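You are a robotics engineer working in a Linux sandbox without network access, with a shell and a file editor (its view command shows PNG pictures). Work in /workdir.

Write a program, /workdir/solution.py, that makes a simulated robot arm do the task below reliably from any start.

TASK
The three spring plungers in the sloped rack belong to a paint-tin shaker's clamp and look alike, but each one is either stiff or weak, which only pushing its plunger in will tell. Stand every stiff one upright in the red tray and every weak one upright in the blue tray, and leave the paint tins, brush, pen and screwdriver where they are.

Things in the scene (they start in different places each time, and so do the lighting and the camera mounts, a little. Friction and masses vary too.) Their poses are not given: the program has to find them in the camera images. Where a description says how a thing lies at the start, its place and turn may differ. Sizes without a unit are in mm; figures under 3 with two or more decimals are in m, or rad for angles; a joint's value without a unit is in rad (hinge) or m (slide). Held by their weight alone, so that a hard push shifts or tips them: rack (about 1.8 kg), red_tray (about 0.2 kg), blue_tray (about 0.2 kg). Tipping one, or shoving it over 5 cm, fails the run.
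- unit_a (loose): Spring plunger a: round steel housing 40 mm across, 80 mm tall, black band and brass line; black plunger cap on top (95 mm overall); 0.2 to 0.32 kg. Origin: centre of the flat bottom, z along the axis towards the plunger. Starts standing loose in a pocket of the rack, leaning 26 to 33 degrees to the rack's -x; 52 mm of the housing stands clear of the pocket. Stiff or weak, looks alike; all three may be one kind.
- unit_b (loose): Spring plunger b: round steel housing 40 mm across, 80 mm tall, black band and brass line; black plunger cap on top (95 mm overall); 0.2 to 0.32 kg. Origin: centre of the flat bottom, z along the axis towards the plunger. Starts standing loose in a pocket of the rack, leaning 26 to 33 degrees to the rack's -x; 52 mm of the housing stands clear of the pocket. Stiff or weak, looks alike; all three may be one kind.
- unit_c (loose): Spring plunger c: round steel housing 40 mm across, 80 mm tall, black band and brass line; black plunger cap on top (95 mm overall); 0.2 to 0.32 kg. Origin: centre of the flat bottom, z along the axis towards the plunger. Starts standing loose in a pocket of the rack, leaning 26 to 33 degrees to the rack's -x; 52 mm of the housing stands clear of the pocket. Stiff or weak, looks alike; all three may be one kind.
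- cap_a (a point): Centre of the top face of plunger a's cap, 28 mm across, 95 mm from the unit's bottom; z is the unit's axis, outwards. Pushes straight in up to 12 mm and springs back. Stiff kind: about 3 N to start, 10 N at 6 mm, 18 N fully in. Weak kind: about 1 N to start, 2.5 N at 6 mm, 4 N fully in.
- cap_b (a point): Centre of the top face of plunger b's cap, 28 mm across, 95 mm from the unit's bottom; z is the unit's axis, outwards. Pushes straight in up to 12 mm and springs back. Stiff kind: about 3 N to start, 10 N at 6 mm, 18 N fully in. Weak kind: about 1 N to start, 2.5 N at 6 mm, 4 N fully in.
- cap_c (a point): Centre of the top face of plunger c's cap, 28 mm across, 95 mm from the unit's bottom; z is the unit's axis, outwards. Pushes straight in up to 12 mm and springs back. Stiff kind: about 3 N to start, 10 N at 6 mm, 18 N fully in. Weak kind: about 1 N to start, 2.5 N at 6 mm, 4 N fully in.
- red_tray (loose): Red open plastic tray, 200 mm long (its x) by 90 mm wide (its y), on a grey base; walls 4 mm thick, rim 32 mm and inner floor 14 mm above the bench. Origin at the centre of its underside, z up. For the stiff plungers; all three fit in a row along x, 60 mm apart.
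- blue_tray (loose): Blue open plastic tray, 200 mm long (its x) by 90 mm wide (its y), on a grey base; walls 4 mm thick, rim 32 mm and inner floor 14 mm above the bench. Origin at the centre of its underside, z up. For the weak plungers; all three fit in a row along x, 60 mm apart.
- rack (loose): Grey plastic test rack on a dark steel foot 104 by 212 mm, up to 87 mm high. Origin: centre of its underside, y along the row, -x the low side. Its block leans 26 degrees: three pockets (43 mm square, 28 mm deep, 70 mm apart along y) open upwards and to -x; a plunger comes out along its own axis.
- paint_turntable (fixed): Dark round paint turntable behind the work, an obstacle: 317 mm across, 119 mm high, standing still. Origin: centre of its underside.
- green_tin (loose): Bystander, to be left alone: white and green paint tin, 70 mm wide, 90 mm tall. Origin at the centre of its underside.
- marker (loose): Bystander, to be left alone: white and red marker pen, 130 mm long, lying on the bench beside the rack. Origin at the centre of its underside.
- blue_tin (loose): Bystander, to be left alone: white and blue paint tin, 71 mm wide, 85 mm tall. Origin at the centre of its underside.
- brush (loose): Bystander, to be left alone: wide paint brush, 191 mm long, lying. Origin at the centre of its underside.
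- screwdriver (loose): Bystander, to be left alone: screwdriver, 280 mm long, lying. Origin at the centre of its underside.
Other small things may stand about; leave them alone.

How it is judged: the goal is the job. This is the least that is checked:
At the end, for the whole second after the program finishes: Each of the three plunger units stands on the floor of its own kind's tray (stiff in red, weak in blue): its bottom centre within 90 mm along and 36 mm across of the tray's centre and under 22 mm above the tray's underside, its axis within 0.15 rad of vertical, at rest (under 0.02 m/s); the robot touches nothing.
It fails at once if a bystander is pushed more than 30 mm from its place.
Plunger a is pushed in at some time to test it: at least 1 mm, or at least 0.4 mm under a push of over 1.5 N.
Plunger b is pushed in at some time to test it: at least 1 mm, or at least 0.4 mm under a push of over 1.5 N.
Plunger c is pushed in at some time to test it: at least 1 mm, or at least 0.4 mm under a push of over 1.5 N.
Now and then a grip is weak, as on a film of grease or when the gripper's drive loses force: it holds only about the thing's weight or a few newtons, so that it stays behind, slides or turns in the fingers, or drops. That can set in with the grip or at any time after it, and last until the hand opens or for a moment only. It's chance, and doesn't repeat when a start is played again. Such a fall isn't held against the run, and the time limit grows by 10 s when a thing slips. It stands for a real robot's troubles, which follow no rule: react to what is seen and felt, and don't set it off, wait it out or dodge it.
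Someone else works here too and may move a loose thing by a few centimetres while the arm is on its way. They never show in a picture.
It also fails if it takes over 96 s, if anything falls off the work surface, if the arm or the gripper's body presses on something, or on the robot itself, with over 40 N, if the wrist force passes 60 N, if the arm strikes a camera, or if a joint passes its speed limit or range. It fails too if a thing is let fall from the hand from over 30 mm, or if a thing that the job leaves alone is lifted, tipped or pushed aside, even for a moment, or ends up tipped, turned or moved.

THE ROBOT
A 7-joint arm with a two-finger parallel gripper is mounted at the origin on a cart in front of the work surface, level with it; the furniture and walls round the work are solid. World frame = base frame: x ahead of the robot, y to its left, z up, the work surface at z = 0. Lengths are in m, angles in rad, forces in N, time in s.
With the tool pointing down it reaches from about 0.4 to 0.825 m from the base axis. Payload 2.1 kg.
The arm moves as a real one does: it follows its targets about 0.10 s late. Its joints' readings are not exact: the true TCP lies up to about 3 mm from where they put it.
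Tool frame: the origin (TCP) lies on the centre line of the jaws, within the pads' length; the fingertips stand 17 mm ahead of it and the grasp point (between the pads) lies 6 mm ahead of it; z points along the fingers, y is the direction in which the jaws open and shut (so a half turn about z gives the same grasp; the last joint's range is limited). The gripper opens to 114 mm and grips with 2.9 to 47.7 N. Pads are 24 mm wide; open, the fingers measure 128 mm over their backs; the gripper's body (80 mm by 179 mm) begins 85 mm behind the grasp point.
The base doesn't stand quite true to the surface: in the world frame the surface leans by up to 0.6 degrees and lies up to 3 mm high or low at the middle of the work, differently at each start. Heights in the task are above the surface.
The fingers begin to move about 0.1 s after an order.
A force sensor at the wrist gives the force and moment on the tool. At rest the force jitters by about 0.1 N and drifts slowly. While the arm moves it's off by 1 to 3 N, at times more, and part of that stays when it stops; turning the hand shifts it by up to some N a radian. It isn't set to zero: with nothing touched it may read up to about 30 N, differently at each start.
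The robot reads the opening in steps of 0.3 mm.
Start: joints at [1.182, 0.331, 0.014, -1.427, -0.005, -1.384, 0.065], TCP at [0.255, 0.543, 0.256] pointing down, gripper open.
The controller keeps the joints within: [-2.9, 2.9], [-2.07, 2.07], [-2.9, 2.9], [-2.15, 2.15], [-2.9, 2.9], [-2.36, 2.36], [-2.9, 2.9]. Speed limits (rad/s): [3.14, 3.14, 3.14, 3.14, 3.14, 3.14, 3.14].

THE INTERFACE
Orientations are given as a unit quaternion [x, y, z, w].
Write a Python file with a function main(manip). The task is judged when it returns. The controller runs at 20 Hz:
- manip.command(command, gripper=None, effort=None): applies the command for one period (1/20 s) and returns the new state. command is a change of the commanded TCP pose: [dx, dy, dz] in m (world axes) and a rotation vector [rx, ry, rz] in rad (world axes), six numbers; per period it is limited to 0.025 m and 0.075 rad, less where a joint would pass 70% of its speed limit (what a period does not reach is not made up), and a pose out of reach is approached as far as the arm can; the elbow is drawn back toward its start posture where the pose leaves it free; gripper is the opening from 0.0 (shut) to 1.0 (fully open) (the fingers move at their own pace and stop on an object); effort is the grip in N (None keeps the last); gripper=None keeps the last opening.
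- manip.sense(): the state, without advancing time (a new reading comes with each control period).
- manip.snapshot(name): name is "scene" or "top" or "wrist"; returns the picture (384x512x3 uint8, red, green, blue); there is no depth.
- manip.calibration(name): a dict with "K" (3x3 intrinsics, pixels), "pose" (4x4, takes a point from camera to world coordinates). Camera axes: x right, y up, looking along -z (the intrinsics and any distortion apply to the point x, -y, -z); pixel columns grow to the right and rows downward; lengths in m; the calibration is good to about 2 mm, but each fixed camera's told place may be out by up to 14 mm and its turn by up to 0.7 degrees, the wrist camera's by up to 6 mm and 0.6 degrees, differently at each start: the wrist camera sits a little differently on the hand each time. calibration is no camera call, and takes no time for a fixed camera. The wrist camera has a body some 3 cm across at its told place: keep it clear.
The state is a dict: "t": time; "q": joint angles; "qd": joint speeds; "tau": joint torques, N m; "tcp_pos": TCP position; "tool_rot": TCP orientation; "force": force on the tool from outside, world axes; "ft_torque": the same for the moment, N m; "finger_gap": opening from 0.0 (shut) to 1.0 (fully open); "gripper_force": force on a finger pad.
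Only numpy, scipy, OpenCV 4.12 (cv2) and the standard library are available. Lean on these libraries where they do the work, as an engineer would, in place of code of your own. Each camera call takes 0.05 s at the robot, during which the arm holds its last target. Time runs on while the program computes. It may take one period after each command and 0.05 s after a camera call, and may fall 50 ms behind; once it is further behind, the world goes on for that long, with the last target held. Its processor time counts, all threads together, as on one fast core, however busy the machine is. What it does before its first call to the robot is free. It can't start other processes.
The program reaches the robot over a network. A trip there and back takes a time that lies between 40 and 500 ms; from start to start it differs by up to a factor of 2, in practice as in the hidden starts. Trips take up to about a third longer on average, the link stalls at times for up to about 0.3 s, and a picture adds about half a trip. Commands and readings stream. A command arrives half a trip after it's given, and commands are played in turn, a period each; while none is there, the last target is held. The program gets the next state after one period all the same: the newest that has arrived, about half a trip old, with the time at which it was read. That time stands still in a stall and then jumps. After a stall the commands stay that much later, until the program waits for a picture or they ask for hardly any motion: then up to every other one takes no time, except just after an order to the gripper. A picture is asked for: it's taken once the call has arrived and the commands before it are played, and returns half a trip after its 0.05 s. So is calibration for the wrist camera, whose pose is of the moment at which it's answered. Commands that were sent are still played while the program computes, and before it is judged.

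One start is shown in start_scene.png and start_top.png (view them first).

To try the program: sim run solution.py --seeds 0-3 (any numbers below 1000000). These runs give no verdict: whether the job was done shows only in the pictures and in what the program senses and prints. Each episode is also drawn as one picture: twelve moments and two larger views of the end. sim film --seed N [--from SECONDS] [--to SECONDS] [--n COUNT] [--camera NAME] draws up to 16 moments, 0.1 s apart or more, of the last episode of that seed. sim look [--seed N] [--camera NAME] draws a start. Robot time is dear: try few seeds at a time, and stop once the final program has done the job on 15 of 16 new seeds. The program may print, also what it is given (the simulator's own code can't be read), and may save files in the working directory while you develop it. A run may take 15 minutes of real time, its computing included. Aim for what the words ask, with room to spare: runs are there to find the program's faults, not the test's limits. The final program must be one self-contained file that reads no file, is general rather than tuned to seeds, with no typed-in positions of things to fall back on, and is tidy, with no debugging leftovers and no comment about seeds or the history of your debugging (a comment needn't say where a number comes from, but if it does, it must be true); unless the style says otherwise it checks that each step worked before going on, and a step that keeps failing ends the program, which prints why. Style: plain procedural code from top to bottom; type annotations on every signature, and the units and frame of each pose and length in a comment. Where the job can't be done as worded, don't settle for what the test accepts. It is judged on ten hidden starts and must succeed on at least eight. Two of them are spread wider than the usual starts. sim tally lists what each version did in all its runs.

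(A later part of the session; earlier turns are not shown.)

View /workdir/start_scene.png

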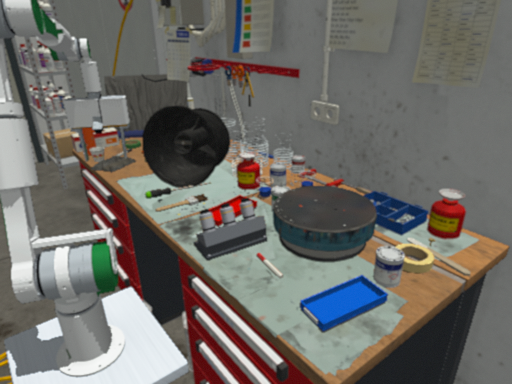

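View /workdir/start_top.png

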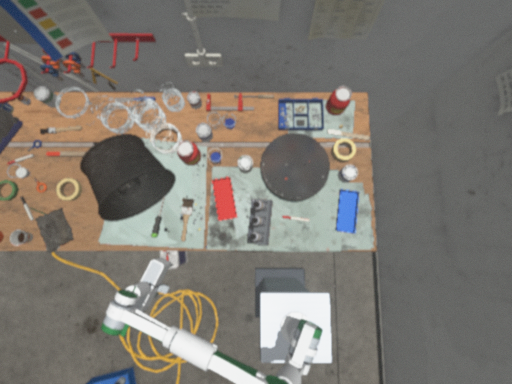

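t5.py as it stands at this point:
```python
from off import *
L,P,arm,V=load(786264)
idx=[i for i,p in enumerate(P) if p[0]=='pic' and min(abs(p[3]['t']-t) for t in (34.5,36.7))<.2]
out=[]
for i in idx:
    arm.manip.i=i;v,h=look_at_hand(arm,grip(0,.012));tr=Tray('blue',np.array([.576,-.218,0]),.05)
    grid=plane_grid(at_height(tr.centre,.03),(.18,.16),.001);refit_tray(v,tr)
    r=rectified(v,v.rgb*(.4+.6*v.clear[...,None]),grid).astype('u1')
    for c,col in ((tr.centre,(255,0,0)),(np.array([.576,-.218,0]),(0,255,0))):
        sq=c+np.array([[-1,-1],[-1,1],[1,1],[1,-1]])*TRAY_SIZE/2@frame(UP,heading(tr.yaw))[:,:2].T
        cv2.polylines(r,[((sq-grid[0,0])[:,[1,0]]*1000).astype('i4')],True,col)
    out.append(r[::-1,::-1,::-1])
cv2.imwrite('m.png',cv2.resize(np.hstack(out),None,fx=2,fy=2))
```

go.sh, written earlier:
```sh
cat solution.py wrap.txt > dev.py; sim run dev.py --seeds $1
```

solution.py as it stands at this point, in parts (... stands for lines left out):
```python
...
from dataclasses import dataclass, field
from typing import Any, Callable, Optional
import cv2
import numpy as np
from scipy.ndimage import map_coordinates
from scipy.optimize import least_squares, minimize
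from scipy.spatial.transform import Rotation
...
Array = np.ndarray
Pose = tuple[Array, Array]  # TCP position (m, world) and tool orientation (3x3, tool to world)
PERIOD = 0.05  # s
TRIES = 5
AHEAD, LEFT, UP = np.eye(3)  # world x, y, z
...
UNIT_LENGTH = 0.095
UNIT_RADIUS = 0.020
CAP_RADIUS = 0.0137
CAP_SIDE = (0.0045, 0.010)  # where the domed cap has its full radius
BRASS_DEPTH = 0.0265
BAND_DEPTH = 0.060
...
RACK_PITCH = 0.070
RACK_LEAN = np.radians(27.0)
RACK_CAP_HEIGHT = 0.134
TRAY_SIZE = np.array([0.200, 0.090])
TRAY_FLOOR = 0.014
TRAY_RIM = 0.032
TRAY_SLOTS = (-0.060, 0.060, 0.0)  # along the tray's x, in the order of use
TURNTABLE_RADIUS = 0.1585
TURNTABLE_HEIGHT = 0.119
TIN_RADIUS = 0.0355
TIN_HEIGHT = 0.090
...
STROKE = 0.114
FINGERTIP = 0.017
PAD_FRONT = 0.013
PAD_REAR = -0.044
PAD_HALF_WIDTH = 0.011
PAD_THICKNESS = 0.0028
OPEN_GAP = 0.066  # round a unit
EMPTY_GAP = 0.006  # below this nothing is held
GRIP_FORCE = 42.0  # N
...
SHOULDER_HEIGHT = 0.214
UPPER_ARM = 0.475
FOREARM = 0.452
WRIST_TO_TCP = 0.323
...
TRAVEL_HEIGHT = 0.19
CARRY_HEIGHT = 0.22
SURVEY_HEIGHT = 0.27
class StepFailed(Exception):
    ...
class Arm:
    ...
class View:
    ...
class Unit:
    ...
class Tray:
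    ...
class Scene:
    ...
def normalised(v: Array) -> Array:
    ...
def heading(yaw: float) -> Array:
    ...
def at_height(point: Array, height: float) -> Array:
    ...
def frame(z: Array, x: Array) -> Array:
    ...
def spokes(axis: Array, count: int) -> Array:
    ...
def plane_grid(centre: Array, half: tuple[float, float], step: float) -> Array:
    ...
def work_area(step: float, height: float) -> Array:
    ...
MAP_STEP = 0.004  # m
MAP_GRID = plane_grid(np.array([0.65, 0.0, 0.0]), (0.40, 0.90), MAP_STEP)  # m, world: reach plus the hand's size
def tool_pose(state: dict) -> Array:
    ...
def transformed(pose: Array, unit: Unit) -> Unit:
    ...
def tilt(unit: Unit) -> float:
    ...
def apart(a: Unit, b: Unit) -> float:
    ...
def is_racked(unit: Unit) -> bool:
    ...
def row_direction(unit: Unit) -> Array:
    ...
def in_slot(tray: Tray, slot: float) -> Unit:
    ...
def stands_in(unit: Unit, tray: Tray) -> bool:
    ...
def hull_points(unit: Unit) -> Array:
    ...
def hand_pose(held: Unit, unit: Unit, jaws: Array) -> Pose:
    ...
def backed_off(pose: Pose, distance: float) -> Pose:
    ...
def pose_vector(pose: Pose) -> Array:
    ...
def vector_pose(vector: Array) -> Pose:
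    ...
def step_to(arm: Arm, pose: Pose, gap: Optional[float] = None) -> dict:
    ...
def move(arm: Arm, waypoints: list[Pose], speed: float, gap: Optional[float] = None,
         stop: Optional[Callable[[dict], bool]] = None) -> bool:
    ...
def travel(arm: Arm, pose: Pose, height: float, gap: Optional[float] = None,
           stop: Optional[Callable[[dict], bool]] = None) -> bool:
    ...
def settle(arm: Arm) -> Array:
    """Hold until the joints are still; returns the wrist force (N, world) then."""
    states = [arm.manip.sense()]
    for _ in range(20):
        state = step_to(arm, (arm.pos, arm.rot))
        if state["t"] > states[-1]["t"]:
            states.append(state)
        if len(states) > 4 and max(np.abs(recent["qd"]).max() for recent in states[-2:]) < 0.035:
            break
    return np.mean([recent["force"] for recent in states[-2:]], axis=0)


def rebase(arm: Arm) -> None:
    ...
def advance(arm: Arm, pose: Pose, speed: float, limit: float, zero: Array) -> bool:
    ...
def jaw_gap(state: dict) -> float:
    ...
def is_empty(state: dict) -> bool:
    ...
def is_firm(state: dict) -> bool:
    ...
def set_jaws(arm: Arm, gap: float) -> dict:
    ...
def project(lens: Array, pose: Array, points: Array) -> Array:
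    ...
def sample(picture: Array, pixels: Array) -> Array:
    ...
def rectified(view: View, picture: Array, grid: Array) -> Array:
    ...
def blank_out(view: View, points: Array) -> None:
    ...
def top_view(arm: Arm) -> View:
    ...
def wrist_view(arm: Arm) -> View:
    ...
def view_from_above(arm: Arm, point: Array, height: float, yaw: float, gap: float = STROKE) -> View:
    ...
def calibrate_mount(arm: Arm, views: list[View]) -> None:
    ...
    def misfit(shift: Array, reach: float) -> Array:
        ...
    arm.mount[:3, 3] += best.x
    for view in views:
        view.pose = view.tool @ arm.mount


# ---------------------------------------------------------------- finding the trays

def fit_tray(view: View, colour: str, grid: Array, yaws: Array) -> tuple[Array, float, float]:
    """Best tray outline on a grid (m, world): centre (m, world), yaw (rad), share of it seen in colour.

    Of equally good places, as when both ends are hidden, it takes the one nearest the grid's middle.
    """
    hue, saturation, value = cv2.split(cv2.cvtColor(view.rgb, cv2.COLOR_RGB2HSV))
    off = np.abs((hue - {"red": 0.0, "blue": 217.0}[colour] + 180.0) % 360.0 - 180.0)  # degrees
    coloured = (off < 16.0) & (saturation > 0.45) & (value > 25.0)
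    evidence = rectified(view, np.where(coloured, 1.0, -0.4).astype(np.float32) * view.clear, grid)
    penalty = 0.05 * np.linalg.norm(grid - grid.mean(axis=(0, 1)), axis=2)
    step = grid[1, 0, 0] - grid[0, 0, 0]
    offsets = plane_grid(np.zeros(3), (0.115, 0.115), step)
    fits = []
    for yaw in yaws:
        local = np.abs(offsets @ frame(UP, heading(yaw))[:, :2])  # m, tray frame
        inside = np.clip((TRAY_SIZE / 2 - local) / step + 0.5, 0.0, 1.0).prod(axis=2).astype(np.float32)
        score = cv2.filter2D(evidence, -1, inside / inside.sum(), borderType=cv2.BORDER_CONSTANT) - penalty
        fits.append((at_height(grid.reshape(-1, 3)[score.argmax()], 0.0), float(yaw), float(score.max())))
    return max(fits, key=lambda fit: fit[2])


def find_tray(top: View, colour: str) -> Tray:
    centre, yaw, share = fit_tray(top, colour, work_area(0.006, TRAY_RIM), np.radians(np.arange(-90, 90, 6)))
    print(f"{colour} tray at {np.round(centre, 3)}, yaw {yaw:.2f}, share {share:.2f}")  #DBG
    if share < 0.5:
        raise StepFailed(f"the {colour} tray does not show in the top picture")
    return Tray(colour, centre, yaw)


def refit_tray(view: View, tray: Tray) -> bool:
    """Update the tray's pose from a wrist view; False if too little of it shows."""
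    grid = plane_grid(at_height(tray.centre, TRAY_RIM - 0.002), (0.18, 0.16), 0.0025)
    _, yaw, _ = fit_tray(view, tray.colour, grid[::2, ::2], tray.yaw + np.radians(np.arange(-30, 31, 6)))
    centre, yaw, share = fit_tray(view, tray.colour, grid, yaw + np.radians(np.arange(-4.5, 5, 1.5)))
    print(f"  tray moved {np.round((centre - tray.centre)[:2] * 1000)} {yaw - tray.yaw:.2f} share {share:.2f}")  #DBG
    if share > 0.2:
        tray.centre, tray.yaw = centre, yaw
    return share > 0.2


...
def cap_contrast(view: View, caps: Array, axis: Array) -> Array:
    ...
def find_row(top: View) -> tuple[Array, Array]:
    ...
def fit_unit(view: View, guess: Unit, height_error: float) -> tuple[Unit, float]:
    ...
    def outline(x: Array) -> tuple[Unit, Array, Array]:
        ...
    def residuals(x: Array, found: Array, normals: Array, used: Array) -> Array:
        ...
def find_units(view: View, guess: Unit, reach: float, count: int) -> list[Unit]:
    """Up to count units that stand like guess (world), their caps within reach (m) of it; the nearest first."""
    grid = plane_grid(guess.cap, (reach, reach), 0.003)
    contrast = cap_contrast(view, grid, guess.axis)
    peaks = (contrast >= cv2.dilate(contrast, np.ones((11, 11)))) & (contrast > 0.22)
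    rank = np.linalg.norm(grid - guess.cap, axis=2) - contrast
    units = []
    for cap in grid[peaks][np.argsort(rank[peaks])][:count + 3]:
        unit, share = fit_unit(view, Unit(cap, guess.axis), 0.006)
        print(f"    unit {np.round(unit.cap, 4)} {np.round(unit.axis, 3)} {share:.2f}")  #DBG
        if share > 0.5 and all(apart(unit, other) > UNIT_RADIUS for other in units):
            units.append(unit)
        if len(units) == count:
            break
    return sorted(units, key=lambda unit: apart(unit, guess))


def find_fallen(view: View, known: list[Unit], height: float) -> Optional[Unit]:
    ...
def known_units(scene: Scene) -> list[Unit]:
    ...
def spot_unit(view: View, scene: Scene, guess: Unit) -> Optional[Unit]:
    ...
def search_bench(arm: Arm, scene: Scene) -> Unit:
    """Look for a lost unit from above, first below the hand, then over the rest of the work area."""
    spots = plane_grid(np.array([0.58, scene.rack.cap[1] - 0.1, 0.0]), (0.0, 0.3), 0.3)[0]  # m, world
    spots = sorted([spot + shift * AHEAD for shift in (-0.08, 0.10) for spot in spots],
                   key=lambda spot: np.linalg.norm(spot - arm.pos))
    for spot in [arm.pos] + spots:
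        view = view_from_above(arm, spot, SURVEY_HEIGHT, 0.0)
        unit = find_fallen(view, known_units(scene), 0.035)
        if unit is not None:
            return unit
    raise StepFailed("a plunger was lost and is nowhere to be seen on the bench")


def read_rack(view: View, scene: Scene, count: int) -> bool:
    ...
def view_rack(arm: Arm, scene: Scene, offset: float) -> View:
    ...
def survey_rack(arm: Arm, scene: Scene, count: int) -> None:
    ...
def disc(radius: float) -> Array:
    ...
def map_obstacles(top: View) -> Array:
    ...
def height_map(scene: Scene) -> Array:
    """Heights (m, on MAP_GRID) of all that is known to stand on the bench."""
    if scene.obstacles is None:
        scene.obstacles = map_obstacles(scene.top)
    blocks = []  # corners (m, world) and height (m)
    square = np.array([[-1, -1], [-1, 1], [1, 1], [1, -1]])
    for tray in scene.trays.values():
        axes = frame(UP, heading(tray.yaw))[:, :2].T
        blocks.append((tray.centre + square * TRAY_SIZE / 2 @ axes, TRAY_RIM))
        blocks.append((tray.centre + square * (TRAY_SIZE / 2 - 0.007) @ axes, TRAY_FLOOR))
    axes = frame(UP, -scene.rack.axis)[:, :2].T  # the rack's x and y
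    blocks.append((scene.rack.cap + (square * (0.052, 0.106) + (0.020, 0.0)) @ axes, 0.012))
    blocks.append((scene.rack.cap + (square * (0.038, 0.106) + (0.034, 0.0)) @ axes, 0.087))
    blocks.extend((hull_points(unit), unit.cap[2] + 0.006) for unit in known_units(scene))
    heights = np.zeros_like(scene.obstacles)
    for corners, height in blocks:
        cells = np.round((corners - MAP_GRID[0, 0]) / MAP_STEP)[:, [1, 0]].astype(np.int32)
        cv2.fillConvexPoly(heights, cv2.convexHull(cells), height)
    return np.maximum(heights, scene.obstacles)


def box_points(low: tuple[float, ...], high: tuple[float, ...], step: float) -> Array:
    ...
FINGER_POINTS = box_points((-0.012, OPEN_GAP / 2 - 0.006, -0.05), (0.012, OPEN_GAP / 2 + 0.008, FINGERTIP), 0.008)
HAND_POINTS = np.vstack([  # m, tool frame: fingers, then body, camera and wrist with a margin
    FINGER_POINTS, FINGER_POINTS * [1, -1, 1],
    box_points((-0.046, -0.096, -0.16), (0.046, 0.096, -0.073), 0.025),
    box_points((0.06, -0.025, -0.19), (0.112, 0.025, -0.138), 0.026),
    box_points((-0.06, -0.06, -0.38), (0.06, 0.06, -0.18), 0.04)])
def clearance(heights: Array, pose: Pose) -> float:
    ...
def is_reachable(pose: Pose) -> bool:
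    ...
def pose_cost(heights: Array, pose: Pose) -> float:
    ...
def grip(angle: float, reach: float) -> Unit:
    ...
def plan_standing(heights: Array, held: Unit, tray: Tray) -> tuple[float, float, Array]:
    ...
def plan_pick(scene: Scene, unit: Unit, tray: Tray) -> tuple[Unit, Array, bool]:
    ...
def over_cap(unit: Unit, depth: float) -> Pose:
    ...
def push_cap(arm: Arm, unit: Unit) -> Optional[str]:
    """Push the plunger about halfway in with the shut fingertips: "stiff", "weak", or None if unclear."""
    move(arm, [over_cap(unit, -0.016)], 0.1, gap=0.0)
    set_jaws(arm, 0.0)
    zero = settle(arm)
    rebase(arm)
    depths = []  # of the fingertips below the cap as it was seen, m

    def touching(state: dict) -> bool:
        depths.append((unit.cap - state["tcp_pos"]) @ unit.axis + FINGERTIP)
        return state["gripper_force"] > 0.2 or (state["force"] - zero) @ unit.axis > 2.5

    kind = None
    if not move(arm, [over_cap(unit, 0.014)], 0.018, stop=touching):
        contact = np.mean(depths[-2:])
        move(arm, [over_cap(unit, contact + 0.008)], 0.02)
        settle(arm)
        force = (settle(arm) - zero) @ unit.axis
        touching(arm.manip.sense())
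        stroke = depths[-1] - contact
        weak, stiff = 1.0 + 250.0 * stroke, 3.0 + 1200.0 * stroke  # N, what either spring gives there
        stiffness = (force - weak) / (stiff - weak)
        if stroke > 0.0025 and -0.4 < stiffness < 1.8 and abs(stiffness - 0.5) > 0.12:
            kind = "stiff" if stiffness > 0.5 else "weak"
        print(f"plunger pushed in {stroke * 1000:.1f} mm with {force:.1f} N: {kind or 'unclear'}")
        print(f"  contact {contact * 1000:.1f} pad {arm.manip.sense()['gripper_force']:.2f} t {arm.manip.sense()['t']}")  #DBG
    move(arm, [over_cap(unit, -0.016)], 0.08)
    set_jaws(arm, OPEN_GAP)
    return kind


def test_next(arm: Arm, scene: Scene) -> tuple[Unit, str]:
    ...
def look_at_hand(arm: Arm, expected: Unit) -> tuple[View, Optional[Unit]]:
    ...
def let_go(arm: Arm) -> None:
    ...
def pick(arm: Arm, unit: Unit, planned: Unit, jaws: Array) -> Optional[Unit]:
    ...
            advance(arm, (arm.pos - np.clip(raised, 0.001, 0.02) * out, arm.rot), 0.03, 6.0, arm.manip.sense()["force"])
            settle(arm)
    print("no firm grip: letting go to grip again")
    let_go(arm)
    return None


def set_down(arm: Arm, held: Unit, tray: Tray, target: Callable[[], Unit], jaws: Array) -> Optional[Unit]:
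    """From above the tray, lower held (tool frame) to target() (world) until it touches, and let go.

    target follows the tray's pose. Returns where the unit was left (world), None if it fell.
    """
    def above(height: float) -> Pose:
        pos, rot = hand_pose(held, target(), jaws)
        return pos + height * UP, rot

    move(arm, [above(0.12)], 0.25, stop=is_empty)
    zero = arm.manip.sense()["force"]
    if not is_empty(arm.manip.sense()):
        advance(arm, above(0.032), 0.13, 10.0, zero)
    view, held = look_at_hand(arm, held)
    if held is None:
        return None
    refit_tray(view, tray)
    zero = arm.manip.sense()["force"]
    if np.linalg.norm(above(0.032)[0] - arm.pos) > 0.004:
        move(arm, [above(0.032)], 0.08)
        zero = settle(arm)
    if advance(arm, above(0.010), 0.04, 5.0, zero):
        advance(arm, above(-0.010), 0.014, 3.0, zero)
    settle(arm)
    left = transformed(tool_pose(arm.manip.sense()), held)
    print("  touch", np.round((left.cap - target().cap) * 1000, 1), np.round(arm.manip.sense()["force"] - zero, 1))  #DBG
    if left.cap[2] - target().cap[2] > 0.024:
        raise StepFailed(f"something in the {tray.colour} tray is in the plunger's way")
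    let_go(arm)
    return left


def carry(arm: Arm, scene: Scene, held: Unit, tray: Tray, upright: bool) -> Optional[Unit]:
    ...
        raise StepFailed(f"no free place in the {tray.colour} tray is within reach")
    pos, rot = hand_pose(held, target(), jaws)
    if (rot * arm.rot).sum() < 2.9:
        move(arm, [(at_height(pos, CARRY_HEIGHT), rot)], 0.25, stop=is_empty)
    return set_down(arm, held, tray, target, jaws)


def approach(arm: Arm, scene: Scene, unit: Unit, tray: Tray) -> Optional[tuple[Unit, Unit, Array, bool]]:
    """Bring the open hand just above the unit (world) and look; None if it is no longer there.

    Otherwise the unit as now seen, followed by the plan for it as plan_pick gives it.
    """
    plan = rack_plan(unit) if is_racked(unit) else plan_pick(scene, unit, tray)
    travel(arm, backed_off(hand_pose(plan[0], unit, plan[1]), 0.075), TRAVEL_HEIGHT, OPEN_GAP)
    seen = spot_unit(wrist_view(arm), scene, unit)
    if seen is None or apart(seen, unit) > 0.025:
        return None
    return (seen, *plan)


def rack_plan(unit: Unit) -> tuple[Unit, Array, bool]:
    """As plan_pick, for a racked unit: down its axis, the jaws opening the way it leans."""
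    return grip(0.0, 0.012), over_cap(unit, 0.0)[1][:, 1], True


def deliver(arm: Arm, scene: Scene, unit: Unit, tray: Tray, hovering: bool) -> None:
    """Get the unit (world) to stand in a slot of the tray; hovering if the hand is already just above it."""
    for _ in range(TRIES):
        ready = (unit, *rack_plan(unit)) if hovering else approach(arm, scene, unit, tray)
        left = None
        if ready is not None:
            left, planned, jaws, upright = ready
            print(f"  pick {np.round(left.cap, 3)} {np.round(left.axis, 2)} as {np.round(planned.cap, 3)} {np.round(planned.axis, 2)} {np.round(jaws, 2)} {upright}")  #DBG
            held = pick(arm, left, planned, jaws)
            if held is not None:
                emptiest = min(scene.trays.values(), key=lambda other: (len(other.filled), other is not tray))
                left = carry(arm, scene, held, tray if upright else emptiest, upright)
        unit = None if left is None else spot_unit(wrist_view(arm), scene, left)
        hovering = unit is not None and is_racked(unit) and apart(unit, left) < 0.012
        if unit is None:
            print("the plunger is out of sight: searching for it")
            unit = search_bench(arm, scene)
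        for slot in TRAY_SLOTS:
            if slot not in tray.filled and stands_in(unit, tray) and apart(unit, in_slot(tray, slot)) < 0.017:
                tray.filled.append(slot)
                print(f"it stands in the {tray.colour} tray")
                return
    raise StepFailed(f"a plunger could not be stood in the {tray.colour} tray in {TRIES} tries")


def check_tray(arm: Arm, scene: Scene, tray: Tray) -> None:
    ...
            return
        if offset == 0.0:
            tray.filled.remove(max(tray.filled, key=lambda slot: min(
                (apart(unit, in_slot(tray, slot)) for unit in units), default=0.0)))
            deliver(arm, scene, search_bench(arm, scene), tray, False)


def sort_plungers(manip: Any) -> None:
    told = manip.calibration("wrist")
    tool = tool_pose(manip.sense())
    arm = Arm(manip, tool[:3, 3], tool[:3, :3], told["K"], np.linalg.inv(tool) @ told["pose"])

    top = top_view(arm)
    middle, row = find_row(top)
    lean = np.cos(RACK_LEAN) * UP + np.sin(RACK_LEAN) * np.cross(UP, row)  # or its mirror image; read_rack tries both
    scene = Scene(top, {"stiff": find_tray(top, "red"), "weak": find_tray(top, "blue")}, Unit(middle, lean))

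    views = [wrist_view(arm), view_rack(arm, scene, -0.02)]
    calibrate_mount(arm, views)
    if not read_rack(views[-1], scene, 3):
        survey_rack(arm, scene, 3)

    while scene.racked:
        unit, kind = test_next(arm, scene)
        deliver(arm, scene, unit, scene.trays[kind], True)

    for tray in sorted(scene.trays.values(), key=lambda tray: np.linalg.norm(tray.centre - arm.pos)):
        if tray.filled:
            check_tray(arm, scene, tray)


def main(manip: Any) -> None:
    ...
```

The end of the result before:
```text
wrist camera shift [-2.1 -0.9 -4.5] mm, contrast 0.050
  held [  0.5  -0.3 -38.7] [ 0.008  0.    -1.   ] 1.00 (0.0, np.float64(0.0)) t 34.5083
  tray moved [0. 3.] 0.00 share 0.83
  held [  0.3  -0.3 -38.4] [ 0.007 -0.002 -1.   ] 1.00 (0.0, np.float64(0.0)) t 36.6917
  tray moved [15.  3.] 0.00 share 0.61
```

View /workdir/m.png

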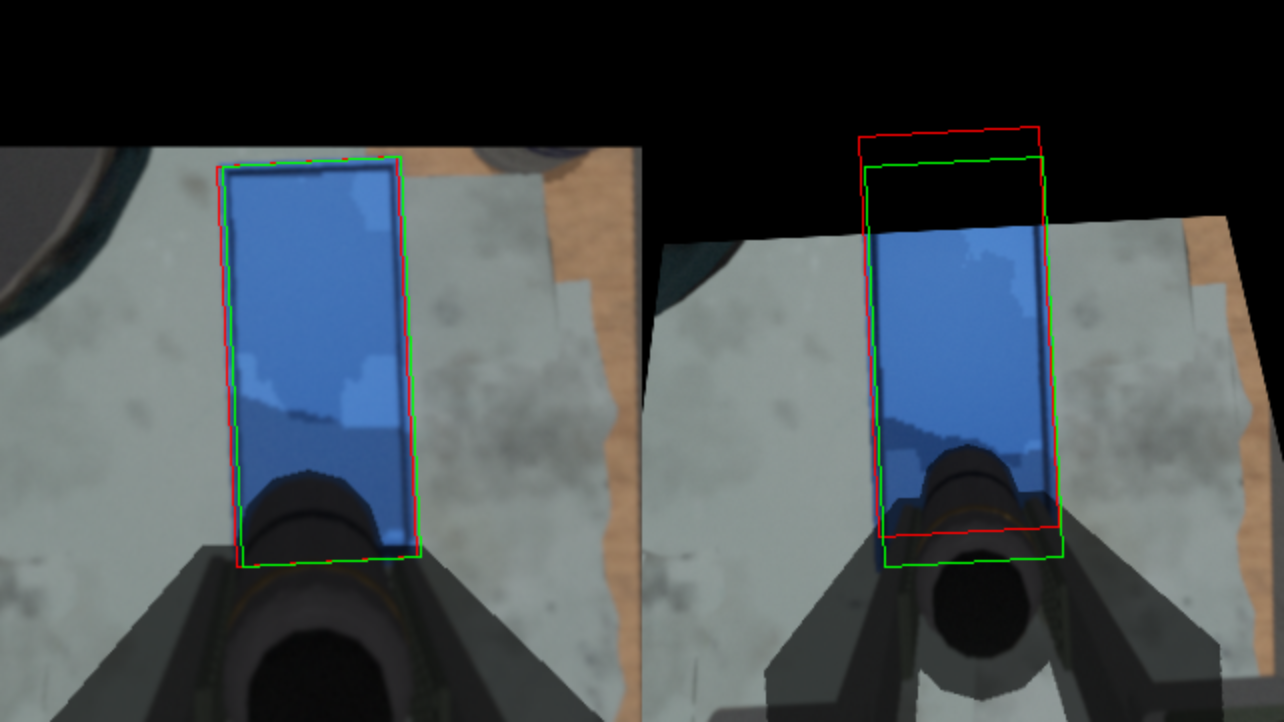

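```bash
cd /workdir; python3 - <<'E'
s=open('solution.py').read()
def rep(a,b):
    global s
    assert a in s,a
    s=s.replace(a,b)
def between(a,b,new):
    global s
    i=s.index(a);j=s.index(b,i);s=s[:i]+new+s[j:]
between("def fit_tray","def find_tray",'''def fit_tray(view: View, colour: str, grid: Array, yaws: Array) -> tuple[Array, float, float]:
    """Best tray outline on a level grid (m, world): centre (m, world), yaw (rad), share of it seen in colour.

    Of equally good places, as when both ends are hidden, it takes the one nearest the grid's middle.
    """
    hue, saturation, value = cv2.split(cv2.cvtColor(view.rgb, cv2.COLOR_RGB2HSV))
    off = np.abs((hue - {"red": 0.0, "blue": 217.0}[colour] + 180.0) % 360.0 - 180.0)  # degrees
    coloured = (off < 16.0) & (saturation > 0.45) & (value > 25.0)
    evidence = rectified(view, np.where(coloured, 1.0, -0.4).astype(np.float32) * view.clear, grid)
    penalty = 0.15 * np.linalg.norm(grid - grid.mean(axis=(0, 1)), axis=2)
    cell = np.array([grid[1, 0], grid[0, 1]]) - grid[0, 0]  # m, world
    step = np.linalg.norm(cell[0])
    offsets = plane_grid(np.zeros(3), (0.115, 0.115), step)[..., :2] @ cell / step
    fits = []
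    for yaw in yaws:
        local = np.abs(offsets @ frame(UP, heading(yaw))[:, :2])  # m, tray frame
        inside = np.clip((TRAY_SIZE / 2 - local) / step + 0.5, 0.0, 1.0).prod(axis=2).astype(np.float32)
        score = cv2.filter2D(evidence, -1, inside / inside.sum(), borderType=cv2.BORDER_CONSTANT) - penalty
        fits.append((at_height(grid.reshape(-1, 3)[score.argmax()], 0.0), float(yaw), float(score.max())))
    return max(fits, key=lambda fit: fit[2])


''')
between("def refit_tray","# -------",'''def refit_tray(view: View, tray: Tray, least: float = 0.12) -> bool:
    """Update the tray's pose from a wrist view; False if less than the share least of it shows."""
    yaw = tray.yaw
    for step, turns in ((0.005, np.arange(-30, 31, 6)), (0.0025, np.arange(-4.5, 5, 1.5)), (0.002, np.zeros(1))):
        grid = plane_grid(np.zeros(3), (0.18, 0.14), step) @ frame(UP, heading(yaw)).T
        grid += at_height(tray.centre, TRAY_RIM - 0.002)
        centre, yaw, share = fit_tray(view, tray.colour, grid, yaw + np.radians(turns))
    print(f"  tray moved {np.round((centre - tray.centre)[:2] * 1000)} {yaw - tray.yaw:.2f} share {share:.2f}")  #DBG
    if share >= least:
        tray.centre, tray.yaw = centre, yaw
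    return share >= least


''')
rep("    if share < 0.5:\n        raise StepFailed(f\"the {colour}","    if share < 0.4:\n        raise StepFailed(f\"the {colour}")
rep("    contrast = cap_contrast(view, grid, guess.axis)\n","    contrast = cv2.GaussianBlur(cap_contrast(view, grid, guess.axis), (0, 0), 0.7)\n")
rep("(contrast > 0.22)","(contrast > 0.2)")
rep("""        unit = find_fallen(view, known_units(scene), 0.035)
""","""        for tray in scene.trays.values():
            refit_tray(view, tray, 0.5)
        unit = find_fallen(view, known_units(scene), 0.035)
""")
rep("for _ in range(20):\n        state = step_to(arm, (arm.pos, arm.rot))","for _ in range(14):\n        state = step_to(arm, (arm.pos, arm.rot))")
rep("< 0.035:\n            break","< 0.04:\n            break")
rep("    move(arm, [over_cap(unit, -0.016)], 0.1, gap=0.0)","    move(arm, [over_cap(unit, -0.013)], 0.1, gap=0.0)")
between("def set_down","def approach",'''def resting_place(tray: Tray, slot: float, upright: bool) -> Unit:
    """A unit (world) standing in the tray, or lying in it with its cap outwards, slot (m) along it."""
    if upright:
        return in_slot(tray, slot)
    return Unit(at_height(in_slot(tray, slot + UNIT_LENGTH / 2).cap, TRAY_FLOOR + UNIT_RADIUS), heading(tray.yaw))


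def plan_lying(heights: Array, held: Unit, tray: Tray) -> tuple[float, float, Array]:
    """As plan_standing, to lay held (tool frame) in the outer part of the tray."""
    slot = 0.035  # m
    return min(((pose_cost(heights, hand_pose(held, resting_place(tray, slot, False), jaws)), slot, jaws)
                for jaws in spokes(heading(tray.yaw), 2)), key=lambda plan: plan[0])


def lower(arm: Arm, held: Unit, tray: Tray, slot: float, jaws: Array, upright: bool) -> tuple[Optional[Unit], bool]:
    """From above the tray, lower held (tool frame) into slot (m), the jaws along jaws (world), until it touches.

    Returns the held unit as last seen, None if it fell, and whether it got down to the tray's floor.
    """
    def above(along: float, height: float) -> Pose:
        pos, rot = hand_pose(held, resting_place(tray, along, upright), jaws)
        return pos + height * UP, rot

    pause = slot if tray.filled else max(slot, 0.02)  # m; from there the tray's far end is in the picture
    crowded = any(abs(slot - other) < 0.07 for other in tray.filled)
    if (above(pause, 0.0)[1] * arm.rot).sum() < 2.9:
        move(arm, [(arm.pos, above(pause, 0.0)[1])], 0.2, stop=is_empty)
    if move(arm, [above(pause, 0.12)], 0.2, stop=is_empty):
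        zero = settle(arm) if crowded else arm.manip.sense()["force"]
        if not advance(arm, above(pause, 0.034), 0.06 if crowded else 0.15, 6.0 if crowded else 10.0, zero):
            return held, False
    view, held = look_at_hand(arm, held)
    if held is None or not refit_tray(view, tray):
        return held, False
    zero = arm.manip.sense()["force"]
    if np.linalg.norm(above(slot, 0.034)[0] - arm.pos) > 0.006:
        move(arm, [above(slot, 0.034)], 0.14)
        zero = settle(arm)
    if advance(arm, above(slot, 0.011), 0.035, 5.0, zero):
        advance(arm, above(slot, -0.010), 0.014, 3.0, zero)
    settle(arm)
    print("  touch", np.round((arm.manip.sense()["tcp_pos"] - above(slot, 0.0)[0]) * 1000, 1), np.round(arm.manip.sense()["force"] - zero, 1))  #DBG
    return held, arm.manip.sense()["tcp_pos"][2] < above(slot, 0.012)[0][2]


def carry(arm: Arm, scene: Scene, held: Unit, tray: Tray, upright: bool) -> Optional[Unit]:
    """Take held (tool frame) to the tray and stand it there, or else lay it in with its cap outwards.

    Returns where the unit was left (world), None if it fell on the way.
    """
    for offset in (0.01, 0.04, -0.03, 0.01):  # m along the tray, of the TCP while it looks
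        over = at_height(in_slot(tray, offset).cap, CARRY_HEIGHT), frame(-UP, heading(tray.yaw))
        travel(arm, over, CARRY_HEIGHT, stop=is_empty)
        view, held = look_at_hand(arm, held)
        if held is not None and refit_tray(view, tray):
            cost, slot, jaws = (plan_standing if upright else plan_lying)(height_map(scene), held, tray)
            print(f"  plan {cost:.2f} {slot} {np.round(jaws, 2)}")  #DBG
            if cost == np.inf:
                raise StepFailed(f"no free place in the {tray.colour} tray is within reach")
            held, is_down = lower(arm, held, tray, slot, jaws, upright)
            if is_down:
                left = transformed(tool_pose(arm.manip.sense()), held)
                let_go(arm)
                return left
        if held is None:
            print("the plunger fell out of the hand")
            return None
    raise StepFailed(f"the plunger cannot be lowered to the floor of the {tray.colour} tray")


''')
between("def deliver","def sort_plungers",'''def claim_slot(unit: Unit, tray: Tray) -> bool:
    """If the unit (world) stands in a free slot of the tray, mark that slot filled and return True."""
    for slot in TRAY_SLOTS:
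        if slot not in tray.filled and stands_in(unit, tray) and apart(unit, in_slot(tray, slot)) < 0.017:
            tray.filled.append(slot)
            print(f"it stands in the {tray.colour} tray")
            return True
    return False


def deliver(arm: Arm, scene: Scene, unit: Unit, tray: Tray, hovering: bool) -> None:
    """Get the unit (world) to stand in a slot of the tray; hovering if the hand is already just above it."""
    for _ in range(TRIES):
        ready = (unit, *rack_plan(unit)) if hovering else approach(arm, scene, unit, tray)
        left = None
        if ready is not None:
            left, planned, jaws, upright = ready
            print(f"  pick {np.round(left.cap, 3)} {np.round(left.axis, 2)} as {np.round(planned.cap, 3)} {np.round(planned.axis, 2)} {np.round(jaws, 2)} {upright}")  #DBG
            held = pick(arm, left, planned, jaws)
            if held is not None:
                emptiest = min(scene.trays.values(), key=lambda other: (len(other.filled), other is not tray))
                left = carry(arm, scene, held, tray if upright else emptiest, upright)
        unit = None if left is None else spot_unit(wrist_view(arm), scene, left)
        hovering = unit is not None and is_racked(unit) and apart(unit, left) < 0.012
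        if unit is None:
            unit = search_bench(arm, scene)
        if claim_slot(unit, tray):
            return
    raise StepFailed(f"a plunger could not be stood in the {tray.colour} tray in {TRIES} tries")


def check_tray(arm: Arm, scene: Scene, tray: Tray) -> None:
    """Make sure that the units put into the tray still stand in it, and fetch back any that does not."""
    unseen = list(tray.filled)
    for offset in (0.045, -0.01):  # m along the tray, of the TCP while it looks
        if unseen:
            view = view_from_above(arm, in_slot(tray, offset).cap, CARRY_HEIGHT, tray.yaw)
            refit_tray(view, tray)
            unseen = [slot for slot in unseen
                      if not any(stands_in(unit, tray) for unit in find_units(view, in_slot(tray, slot), 0.027, 1))]
    for slot in unseen:
        tray.filled.remove(slot)
        unit = search_bench(arm, scene)
        if not claim_slot(unit, tray):
            deliver(arm, scene, unit, tray, False)


''')
rep("        if tray.filled:\n            check_tray(arm, scene, tray)","        if manip.sense()[\"t\"] < LAST_CHECK_TIME:\n            check_tray(arm, scene, tray)")
rep("TRIES = 5\n","TRIES = 5\nLAST_CHECK_TIME = 85.0  # s; later than this the time allowed leaves no room for a second look at a tray\n")
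rep('''    spots = plane_grid(np.array([0.58, scene''','''    print("searching the bench for the plunger")
    spots = plane_grid(np.array([0.58, scene''')
open('solution.py','w').write(s)
E
python3 t5.py; sh go.sh 4-7 | grep -v "^        unit.* [01]\.[09][0-9]$" | cut -c1-260
```

```text
wrist camera shift [-2.1 -0.9 -4.5] mm, contrast 0.050
  held [  0.5  -0.3 -38.7] [ 0.008  0.    -1.   ] 1.00 (0.0, np.float64(0.0)) t 34.5083
  tray moved [2. 2.] 0.00 share 0.84
  held [  0.3  -0.3 -38.4] [ 0.007 -0.002 -1.   ] 1.00 (0.0, np.float64(0.0)) t 36.6917
  tray moved [-0.  2.] -0.03 share 0.62
seed 4: ran (66.84 s, 0.87 s of it while the program computed)
  peaks (forces smoothed over 0.04 s; joint_speed as a share of its limit): {'wrist_N': 9.22, 'joint_speed': 0.3}
  printed:
    rack [0.468 0.304 0.134] [0.99 0.1  0.  ] 0.41
    red tray at [0.49  0.462 0.   ], yaw -0.10, share 0.79
    blue tray at [ 0.556 -0.21   0.   ], yaw 0.00, share 0.83
    wrist camera shift [-2.1 -0.9 -4.5] mm, contrast 0.050
    plunger pushed in 5.3 mm with 8.6 N: stiff
      contact -0.0 pad 4.19 t 7.6667
      pick [0.409 0.296 0.136] [-0.06  0.44  0.9 ] as [ 0.     0.    -0.037] [ 0.  0. -1.] [ 0.11 -0.89  0.44] True
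      held [  0.5  -0.3 -39.3] [ 0.009 -0.001 -1.   ] 1.00 (0.0, np.float64(0.0)) t 12.5917
      held [  0.4  -0.2 -38.9] [ 0.009  0.001 -1.   ] 1.00 (0.0, np.float64(0.0)) t 14.7917
      tray moved [4. 6.] 0.03 share 0.62
      plan 0.00 -0.06 [-0.08 -1.    0.  ]
      held [  0.3  -0.2 -38.9] [ 0.008  0.    -1.   ] 1.00 (0.0, np.float64(0.0)) t 17.025
      tray moved [-2.  0.] -0.03 share 0.45
      touch [0.7 0.1 6.5] [-1.5 -0.8 10.9]
    it stands in the red tray
    plunger pushed in 7.3 mm with 2.3 N: weak
      contact -0.7 pad 1.36 t 25.675
      pick [0.478 0.305 0.136] [-0.05  0.44  0.9 ] as [ 0.     0.    -0.037] [ 0.  0. -1.] [ 0.11 -0.89  0.44] True
      held [  0.3  -0.2 -38.9] [ 0.003  0.002 -1.   ] 0.99 (0.0, np.float64(0.0)) t 30.5917
      held [  0.4  -0.2 -38.6] [ 0.005  0.001 -1.   ] 1.00 (0.0, np.float64(0.0)) t 34.5083
      tray moved [20. -7.] 0.05 share 0.68
      plan 0.00 -0.06 [ 0.05 -1.    0.  ]
      held [  0.2  -0.2 -38.5] [ 0.004  0.001 -1.   ] 1.00 (0.0, np.float64(0.0)) t 36.425
      tray moved [-2. -0.] -0.03 share 0.45
      touch [2.  0.  5.7] [-1.6  0.1 10.6]
    it stands in the blue tray
    plunger pushed in 5.1 mm with 8.6 N: stiff
      contact -0.5 pad 4.13 t 48.0083
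      pick [0.547 0.315 0.136] [-0.05  0.43  0.9 ] as [ 0.     0.    -0.037] [ 0.  0. -1.] [ 0.11 -0.89  0.44] True
      held [  0.6  -0.4 -39.3] [ 0.005 -0.004 -1.   ] 0.97 (0.0, np.float64(0.0)) t 52.9167
      held [  0.6  -0.3 -39.1] [ 0.007 -0.001 -1.   ] 1.00 (0.0, np.float64(0.0)) t 55.0583
      tray moved [ 2. -0.] 0.03 share 0.59
      plan 0.00 0.06 [-0.08 -1.    0.  ]
      held [  0.6  -0.3 -39.1] [ 0.007 -0.001 -1.   ] 1.00 (0.0, np.float64(0.0)) t 57.2917
      tray moved [ 2. -0.] -0.03 share 0.24
      touch [-0.1  0.4  6. ] [-1.4 -0.8  8.7]
    it stands in the red tray
      tray moved [-2.  0.] 0.03 share 0.63
      tray moved [0. 0.] 0.03 share 0.80
    done: every plunger stands in the tray of its kind
    REC rec/1244141.pkl 65.5
seed 5: ran (67.51 s, 0.9 s of it while the program computed)
  peaks (forces smoothed over 0.04 s; joint_speed as a share of its limit): {'wrist_N': 12.24, 'joint_speed': 0.44}
  printed:
    rack [0.468 0.184 0.134] [1.   0.05 0.  ] 0.45
    red tray at [ 0.472 -0.168  0.   ], yaw 0.00, share 0.83
    blue tray at [0.604 0.336 0.   ], yaw 0.00, share 0.81
    wrist camera shift [-5.2 -2.1 -2.4] mm, contrast 0.061
        unit [0.4702 0.1824 0.1293] [0.034 0.494 0.869] 0.68
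    plunger pushed in 5.7 mm with 8.5 N: stiff
      contact -3.1 pad 4.38 t 7.5583
      pick [0.399 0.181 0.13 ] [-0.01  0.43  0.9 ] as [ 0.     0.    -0.037] [ 0.  0. -1.] [ 0.03 -0.9   0.43] True
      held [  0.8  -0.1 -40.4] [ 0.011  0.001 -1.   ] 1.00 (0.0, np.float64(0.0)) t 12.3667
      held [  0.8  -0.1 -40. ] [ 0.01  -0.001 -1.   ] 1.00 (0.0, np.float64(0.0)) t 15.7083
      tray moved [ 6. -2.] -0.05 share 0.58
      plan 0.00 -0.06 [-0.05 -1.    0.  ]
      held [  0.7  -0.1 -40. ] [ 0.01   0.001 -1.   ] 1.00 (0.0, np.float64(0.0)) t 18.05
      tray moved [-0. -2.] 0.03 share 0.42
      touch [ 0.4 -0.1 -1.5] [-1.4  0.7 15. ]
    it stands in the red tray
    plunger pushed in 8.0 mm with 2.7 N: weak
      contact -2.3 pad 1.42 t 28.8583
      pick [0.47  0.183 0.131] [-0.01  0.44  0.9 ] as [ 0.     0.    -0.037] [ 0.  0. -1.] [ 0.03 -0.9   0.44] True
      held [  0.9  -0.1 -41.1] [ 0.009  0.    -1.   ] 0.99 (0.0, np.float64(0.0)) t 33.8667
      held [  0.7  -0.1 -40.3] [ 0.008  0.    -1.   ] 1.00 (0.0, np.float64(0.0)) t 36.425
      tray moved [6. 0.] 0.03 share 0.60
      plan 0.00 -0.06 [ 0.03 -1.    0.  ]
      held [  0.7   0.  -40.4] [ 0.009  0.002 -1.   ] 1.00 (0.0, np.float64(0.0)) t 38.6167
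      tray moved [-4. -0.] 0.03 share 0.44
      touch [-0.   0.1  2.8] [0.1 0.1 9.6]
    it stands in the blue tray
    plunger pushed in 4.7 mm with 7.7 N: stiff
      contact -2.8 pad 3.85 t 47.3667
      pick [0.54  0.183 0.131] [-0.01  0.43  0.9 ] as [ 0.     0.    -0.037] [ 0.  0. -1.] [ 0.02 -0.9   0.43] True
      held [  0.7  -0.1 -39.6] [ 0.01   0.002 -1.   ] 0.99 (0.0, np.float64(0.0)) t 52.1917
      held [  0.6  -0.1 -39.5] [ 0.008  0.    -1.   ] 1.00 (0.0, np.float64(0.0)) t 55.7
      tray moved [-2.  0.] -0.03 share 0.54
      plan 0.00 0.06 [-0.05 -1.    0.  ]
      held [  0.6  -0.2 -39.6] [ 0.008  0.001 -1.   ] 1.00 (0.0, np.float64(0.0)) t 57.6583
      tray moved [ 4. -0.] 0.03 share 0.24
      touch [ 0.5 -0.2 -1.2] [-2.6  1.7 12.3]
    it stands in the red tray
      tray moved [-2.  0.] -0.03 share 0.59
        unit [ 0.4175 -0.1715  0.1062] [ 0.007 -0.006  1.   ] 0.86
      tray moved [2. 2.] -0.03 share 0.80
    done: every plunger stands in the tray of its kind
    REC rec/1239979.pkl 66.175
seed 6: ran (68.0 s, 1.18 s of it while the program computed)
  peaks (forces smoothed over 0.04 s; joint_speed as a share of its limit): {'wrist_N': 21.82, 'joint_speed': 0.29}
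  printed:
    rack [0.576 0.276 0.134] [0.99 0.1  0.  ] 0.36
    red tray at [ 0.49  -0.168  0.   ], yaw -0.10, share 0.86
    blue tray at [0.52  0.426 0.   ], yaw 0.10, share 0.82
    wrist camera shift [-0.9 -2.5  4.4] mm, contrast 0.063
    plunger pushed in 5.0 mm with 8.4 N: stiff
      contact -0.8 pad 4.21 t 7.55
      pick [0.506 0.273 0.136] [-0.06  0.43  0.9 ] as [ 0.     0.    -0.037] [ 0.  0. -1.] [ 0.12 -0.89  0.43] True
      held [  0.1  -0.1 -39.1] [ 0.008  0.005 -1.   ] 1.00 (0.0, np.float64(0.0)) t 12.1833
      held [  0.5  -0.1 -39.8] [ 0.01   0.003 -1.   ] 1.00 (0.0, np.float64(0.0)) t 15.8417
      tray moved [1. 6.] -0.03 share 0.60
      plan 0.00 -0.06 [-0.13 -0.99  0.  ]
      held [  0.3  -0.1 -39.5] [ 0.009  0.003 -1.   ] 1.00 (0.0, np.float64(0.0)) t 18.2833
      tray moved [-0. -2.] 0.03 share 0.41
      touch [ 0.9 -0.2  6. ] [-4.5  2.6 24.5]
    it stands in the red tray
    plunger pushed in 4.8 mm with 7.7 N: stiff
      contact -1.0 pad 4.08 t 29.0
      pick [0.575 0.283 0.135] [-0.06  0.43  0.9 ] as [ 0.     0.    -0.037] [ 0.  0. -1.] [ 0.12 -0.89  0.43] True
      held [  0.8  -0.2 -39.7] [ 0.013  0.003 -1.   ] 1.00 (0.0, np.float64(0.0)) t 33.725
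      held [  0.6  -0.1 -39.6] [ 0.009  0.003 -1.   ] 0.97 (0.0, np.float64(0.0)) t 37.025
      tray moved [0. 0.] 0.00 share 0.59
      plan 0.00 0.06 [-0.1  -0.99  0.  ]
      held [  0.6  -0.2 -39.6] [ 0.01   0.003 -1.   ] 0.99 (0.0, np.float64(0.0)) t 39.2333
      tray moved [ 2. -0.] 0.00 share 0.23
      touch [ 0.7 -0.1  5.5] [-1.7  1.1 12.1]
    it stands in the red tray
    plunger pushed in 6.8 mm with 3.5 N: weak
      contact -1.7 pad 1.30 t 48.5333
      pick [0.644 0.292 0.135] [-0.06  0.43  0.9 ] as [ 0.     0.    -0.037] [ 0.  0. -1.] [ 0.12 -0.89  0.44] True
      held [  1.1  -0.4 -40.2] [ 0.012 -0.    -1.   ] 0.99 (0.0, np.float64(0.0)) t 53.6417
      held [  1.   -0.2 -40. ] [ 0.011  0.002 -1.   ] 1.00 (0.0, np.float64(0.0)) t 55.8167
      tray moved [-1. 10.] -0.03 share 0.61
      plan 0.00 -0.06 [ 0.08 -1.    0.  ]
      held [  1.1  -0.2 -40.3] [ 0.012  0.    -1.   ] 0.99 (0.0, np.float64(0.0)) t 57.675
      tray moved [ 0. -2.] 0.03 share 0.42
      touch [0.4 0.3 7.3] [-1.1 -0.6  7.7]
    it stands in the blue tray
      tray moved [-0.  2.] 0.00 share 0.80
      tray moved [-2.  0.] 0.00 share 0.62
    done: every plunger stands in the tray of its kind
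    REC rec/1238419.pkl 66.675
seed 7: ran (72.93 s, 1.01 s of it while the program computed)
  peaks (forces smoothed over 0.04 s; joint_speed as a share of its limit): {'wrist_N': 17.46, 'joint_speed': 0.35}
  printed:
    rack [0.568 0.284 0.134] [ 0.99 -0.1   0.  ] 0.48
    red tray at [0.526 0.462 0.   ], yaw 0.31, share 0.81
    blue tray at [ 0.472 -0.246  0.   ], yaw -0.10, share 0.84
    wrist camera shift [-0.7  0.9  1.7] mm, contrast 0.057
    plunger pushed in 7.0 mm with 2.8 N: weak
      contact -1.3 pad 1.28 t 7.6333
      pick [0.497 0.295 0.135] [0.05 0.43 0.9 ] as [ 0.     0.    -0.037] [ 0.  0. -1.] [-0.1  -0.89  0.43] True
      held [  0.2   0.  -38.7] [ 0.008  0.007 -1.   ] 0.99 (0.0, np.float64(0.0)) t 12.675
      held [  0.3   0.1 -38.9] [ 0.007  0.006 -1.   ] 1.00 (0.0, np.float64(0.0)) t 16.4917
      tray moved [-4. -3.] -0.03 share 0.56
      plan 0.00 -0.06 [-0.13 -0.99  0.  ]
      held [  0.3   0.1 -39. ] [ 0.007  0.004 -1.   ] 1.00 (0.0, np.float64(0.0)) t 18.8333
      tray moved [0. 0.] 0.03 share 0.41
      touch [ 0.5 -0.2 -0.2] [-0.7  1.2 13.7]
    it stands in the blue tray
    plunger pushed in 7.5 mm with 3.4 N: weak
      contact -2.3 pad 1.37 t 30.325
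      pick [0.566 0.287 0.134] [0.04 0.43 0.9 ] as [ 0.     0.    -0.037] [ 0.  0. -1.] [-0.09 -0.9   0.43] True
      held [  1.1  -0.1 -39.6] [ 0.013  0.004 -1.   ] 0.99 (0.0, np.float64(0.0)) t 35.1833
      held [  0.8  -0.1 -39.1] [ 0.009  0.002 -1.   ] 1.00 (0.0, np.float64(0.0)) t 39.0167
      tray moved [0. 0.] -0.03 share 0.59
      plan 0.00 0.06 [-0.13 -0.99  0.  ]
      held [  1.   -0.2 -39.4] [ 0.011 -0.001 -1.   ] 0.99 (0.0, np.float64(0.0)) t 40.975
      tray moved [ 2. -2.] 0.03 share 0.22
      touch [ 0.6 -0.4  0.5] [-1.7  1.1  9.8]
    it stands in the blue tray
    plunger pushed in 4.3 mm with 6.9 N: stiff
      contact -2.1 pad 3.38 t 51.775
      pick [0.636 0.28  0.135] [0.04 0.43 0.9 ] as [ 0.     0.    -0.037] [ 0.  0. -1.] [-0.09 -0.9   0.43] True
      held [  1.2  -0.3 -39.7] [ 0.014  0.001 -1.   ] 0.99 (0.0, np.float64(0.0)) t 56.675
      held [  1.   -0.3 -39. ] [ 0.013 -0.004 -1.   ] 0.99 (0.0, np.float64(0.0)) t 59.2417
      tray moved [-1.  4.] -0.03 share 0.58
      plan 0.00 -0.06 [ 0.28 -0.96  0.  ]
      held [  0.9  -0.2 -39.1] [ 0.013 -0.002 -1.   ] 0.99 (0.0, np.float64(0.0)) t 61.6417
      tray moved [0. 0.] -0.03 share 0.43
      touch [0.7 0.5 5.9] [-0.3 -0.   9.7]
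    it stands in the red tray
      tray moved [0. 0.] 0.00 share 0.80
      tray moved [-2.  2.] -0.03 share 0.60
    done: every plunger stands in the tray of its kind
    REC rec/1247876.pkl 71.5333
seed 4 drawn, picture: /workdir/pics/film_12_4.png
seed 5 drawn, picture: /workdir/pics/film_12_5.png
seed 6 drawn, picture: /workdir/pics/film_12_6.png
seed 7 drawn, picture: /workdir/pics/film_12_7.png
4 run
```

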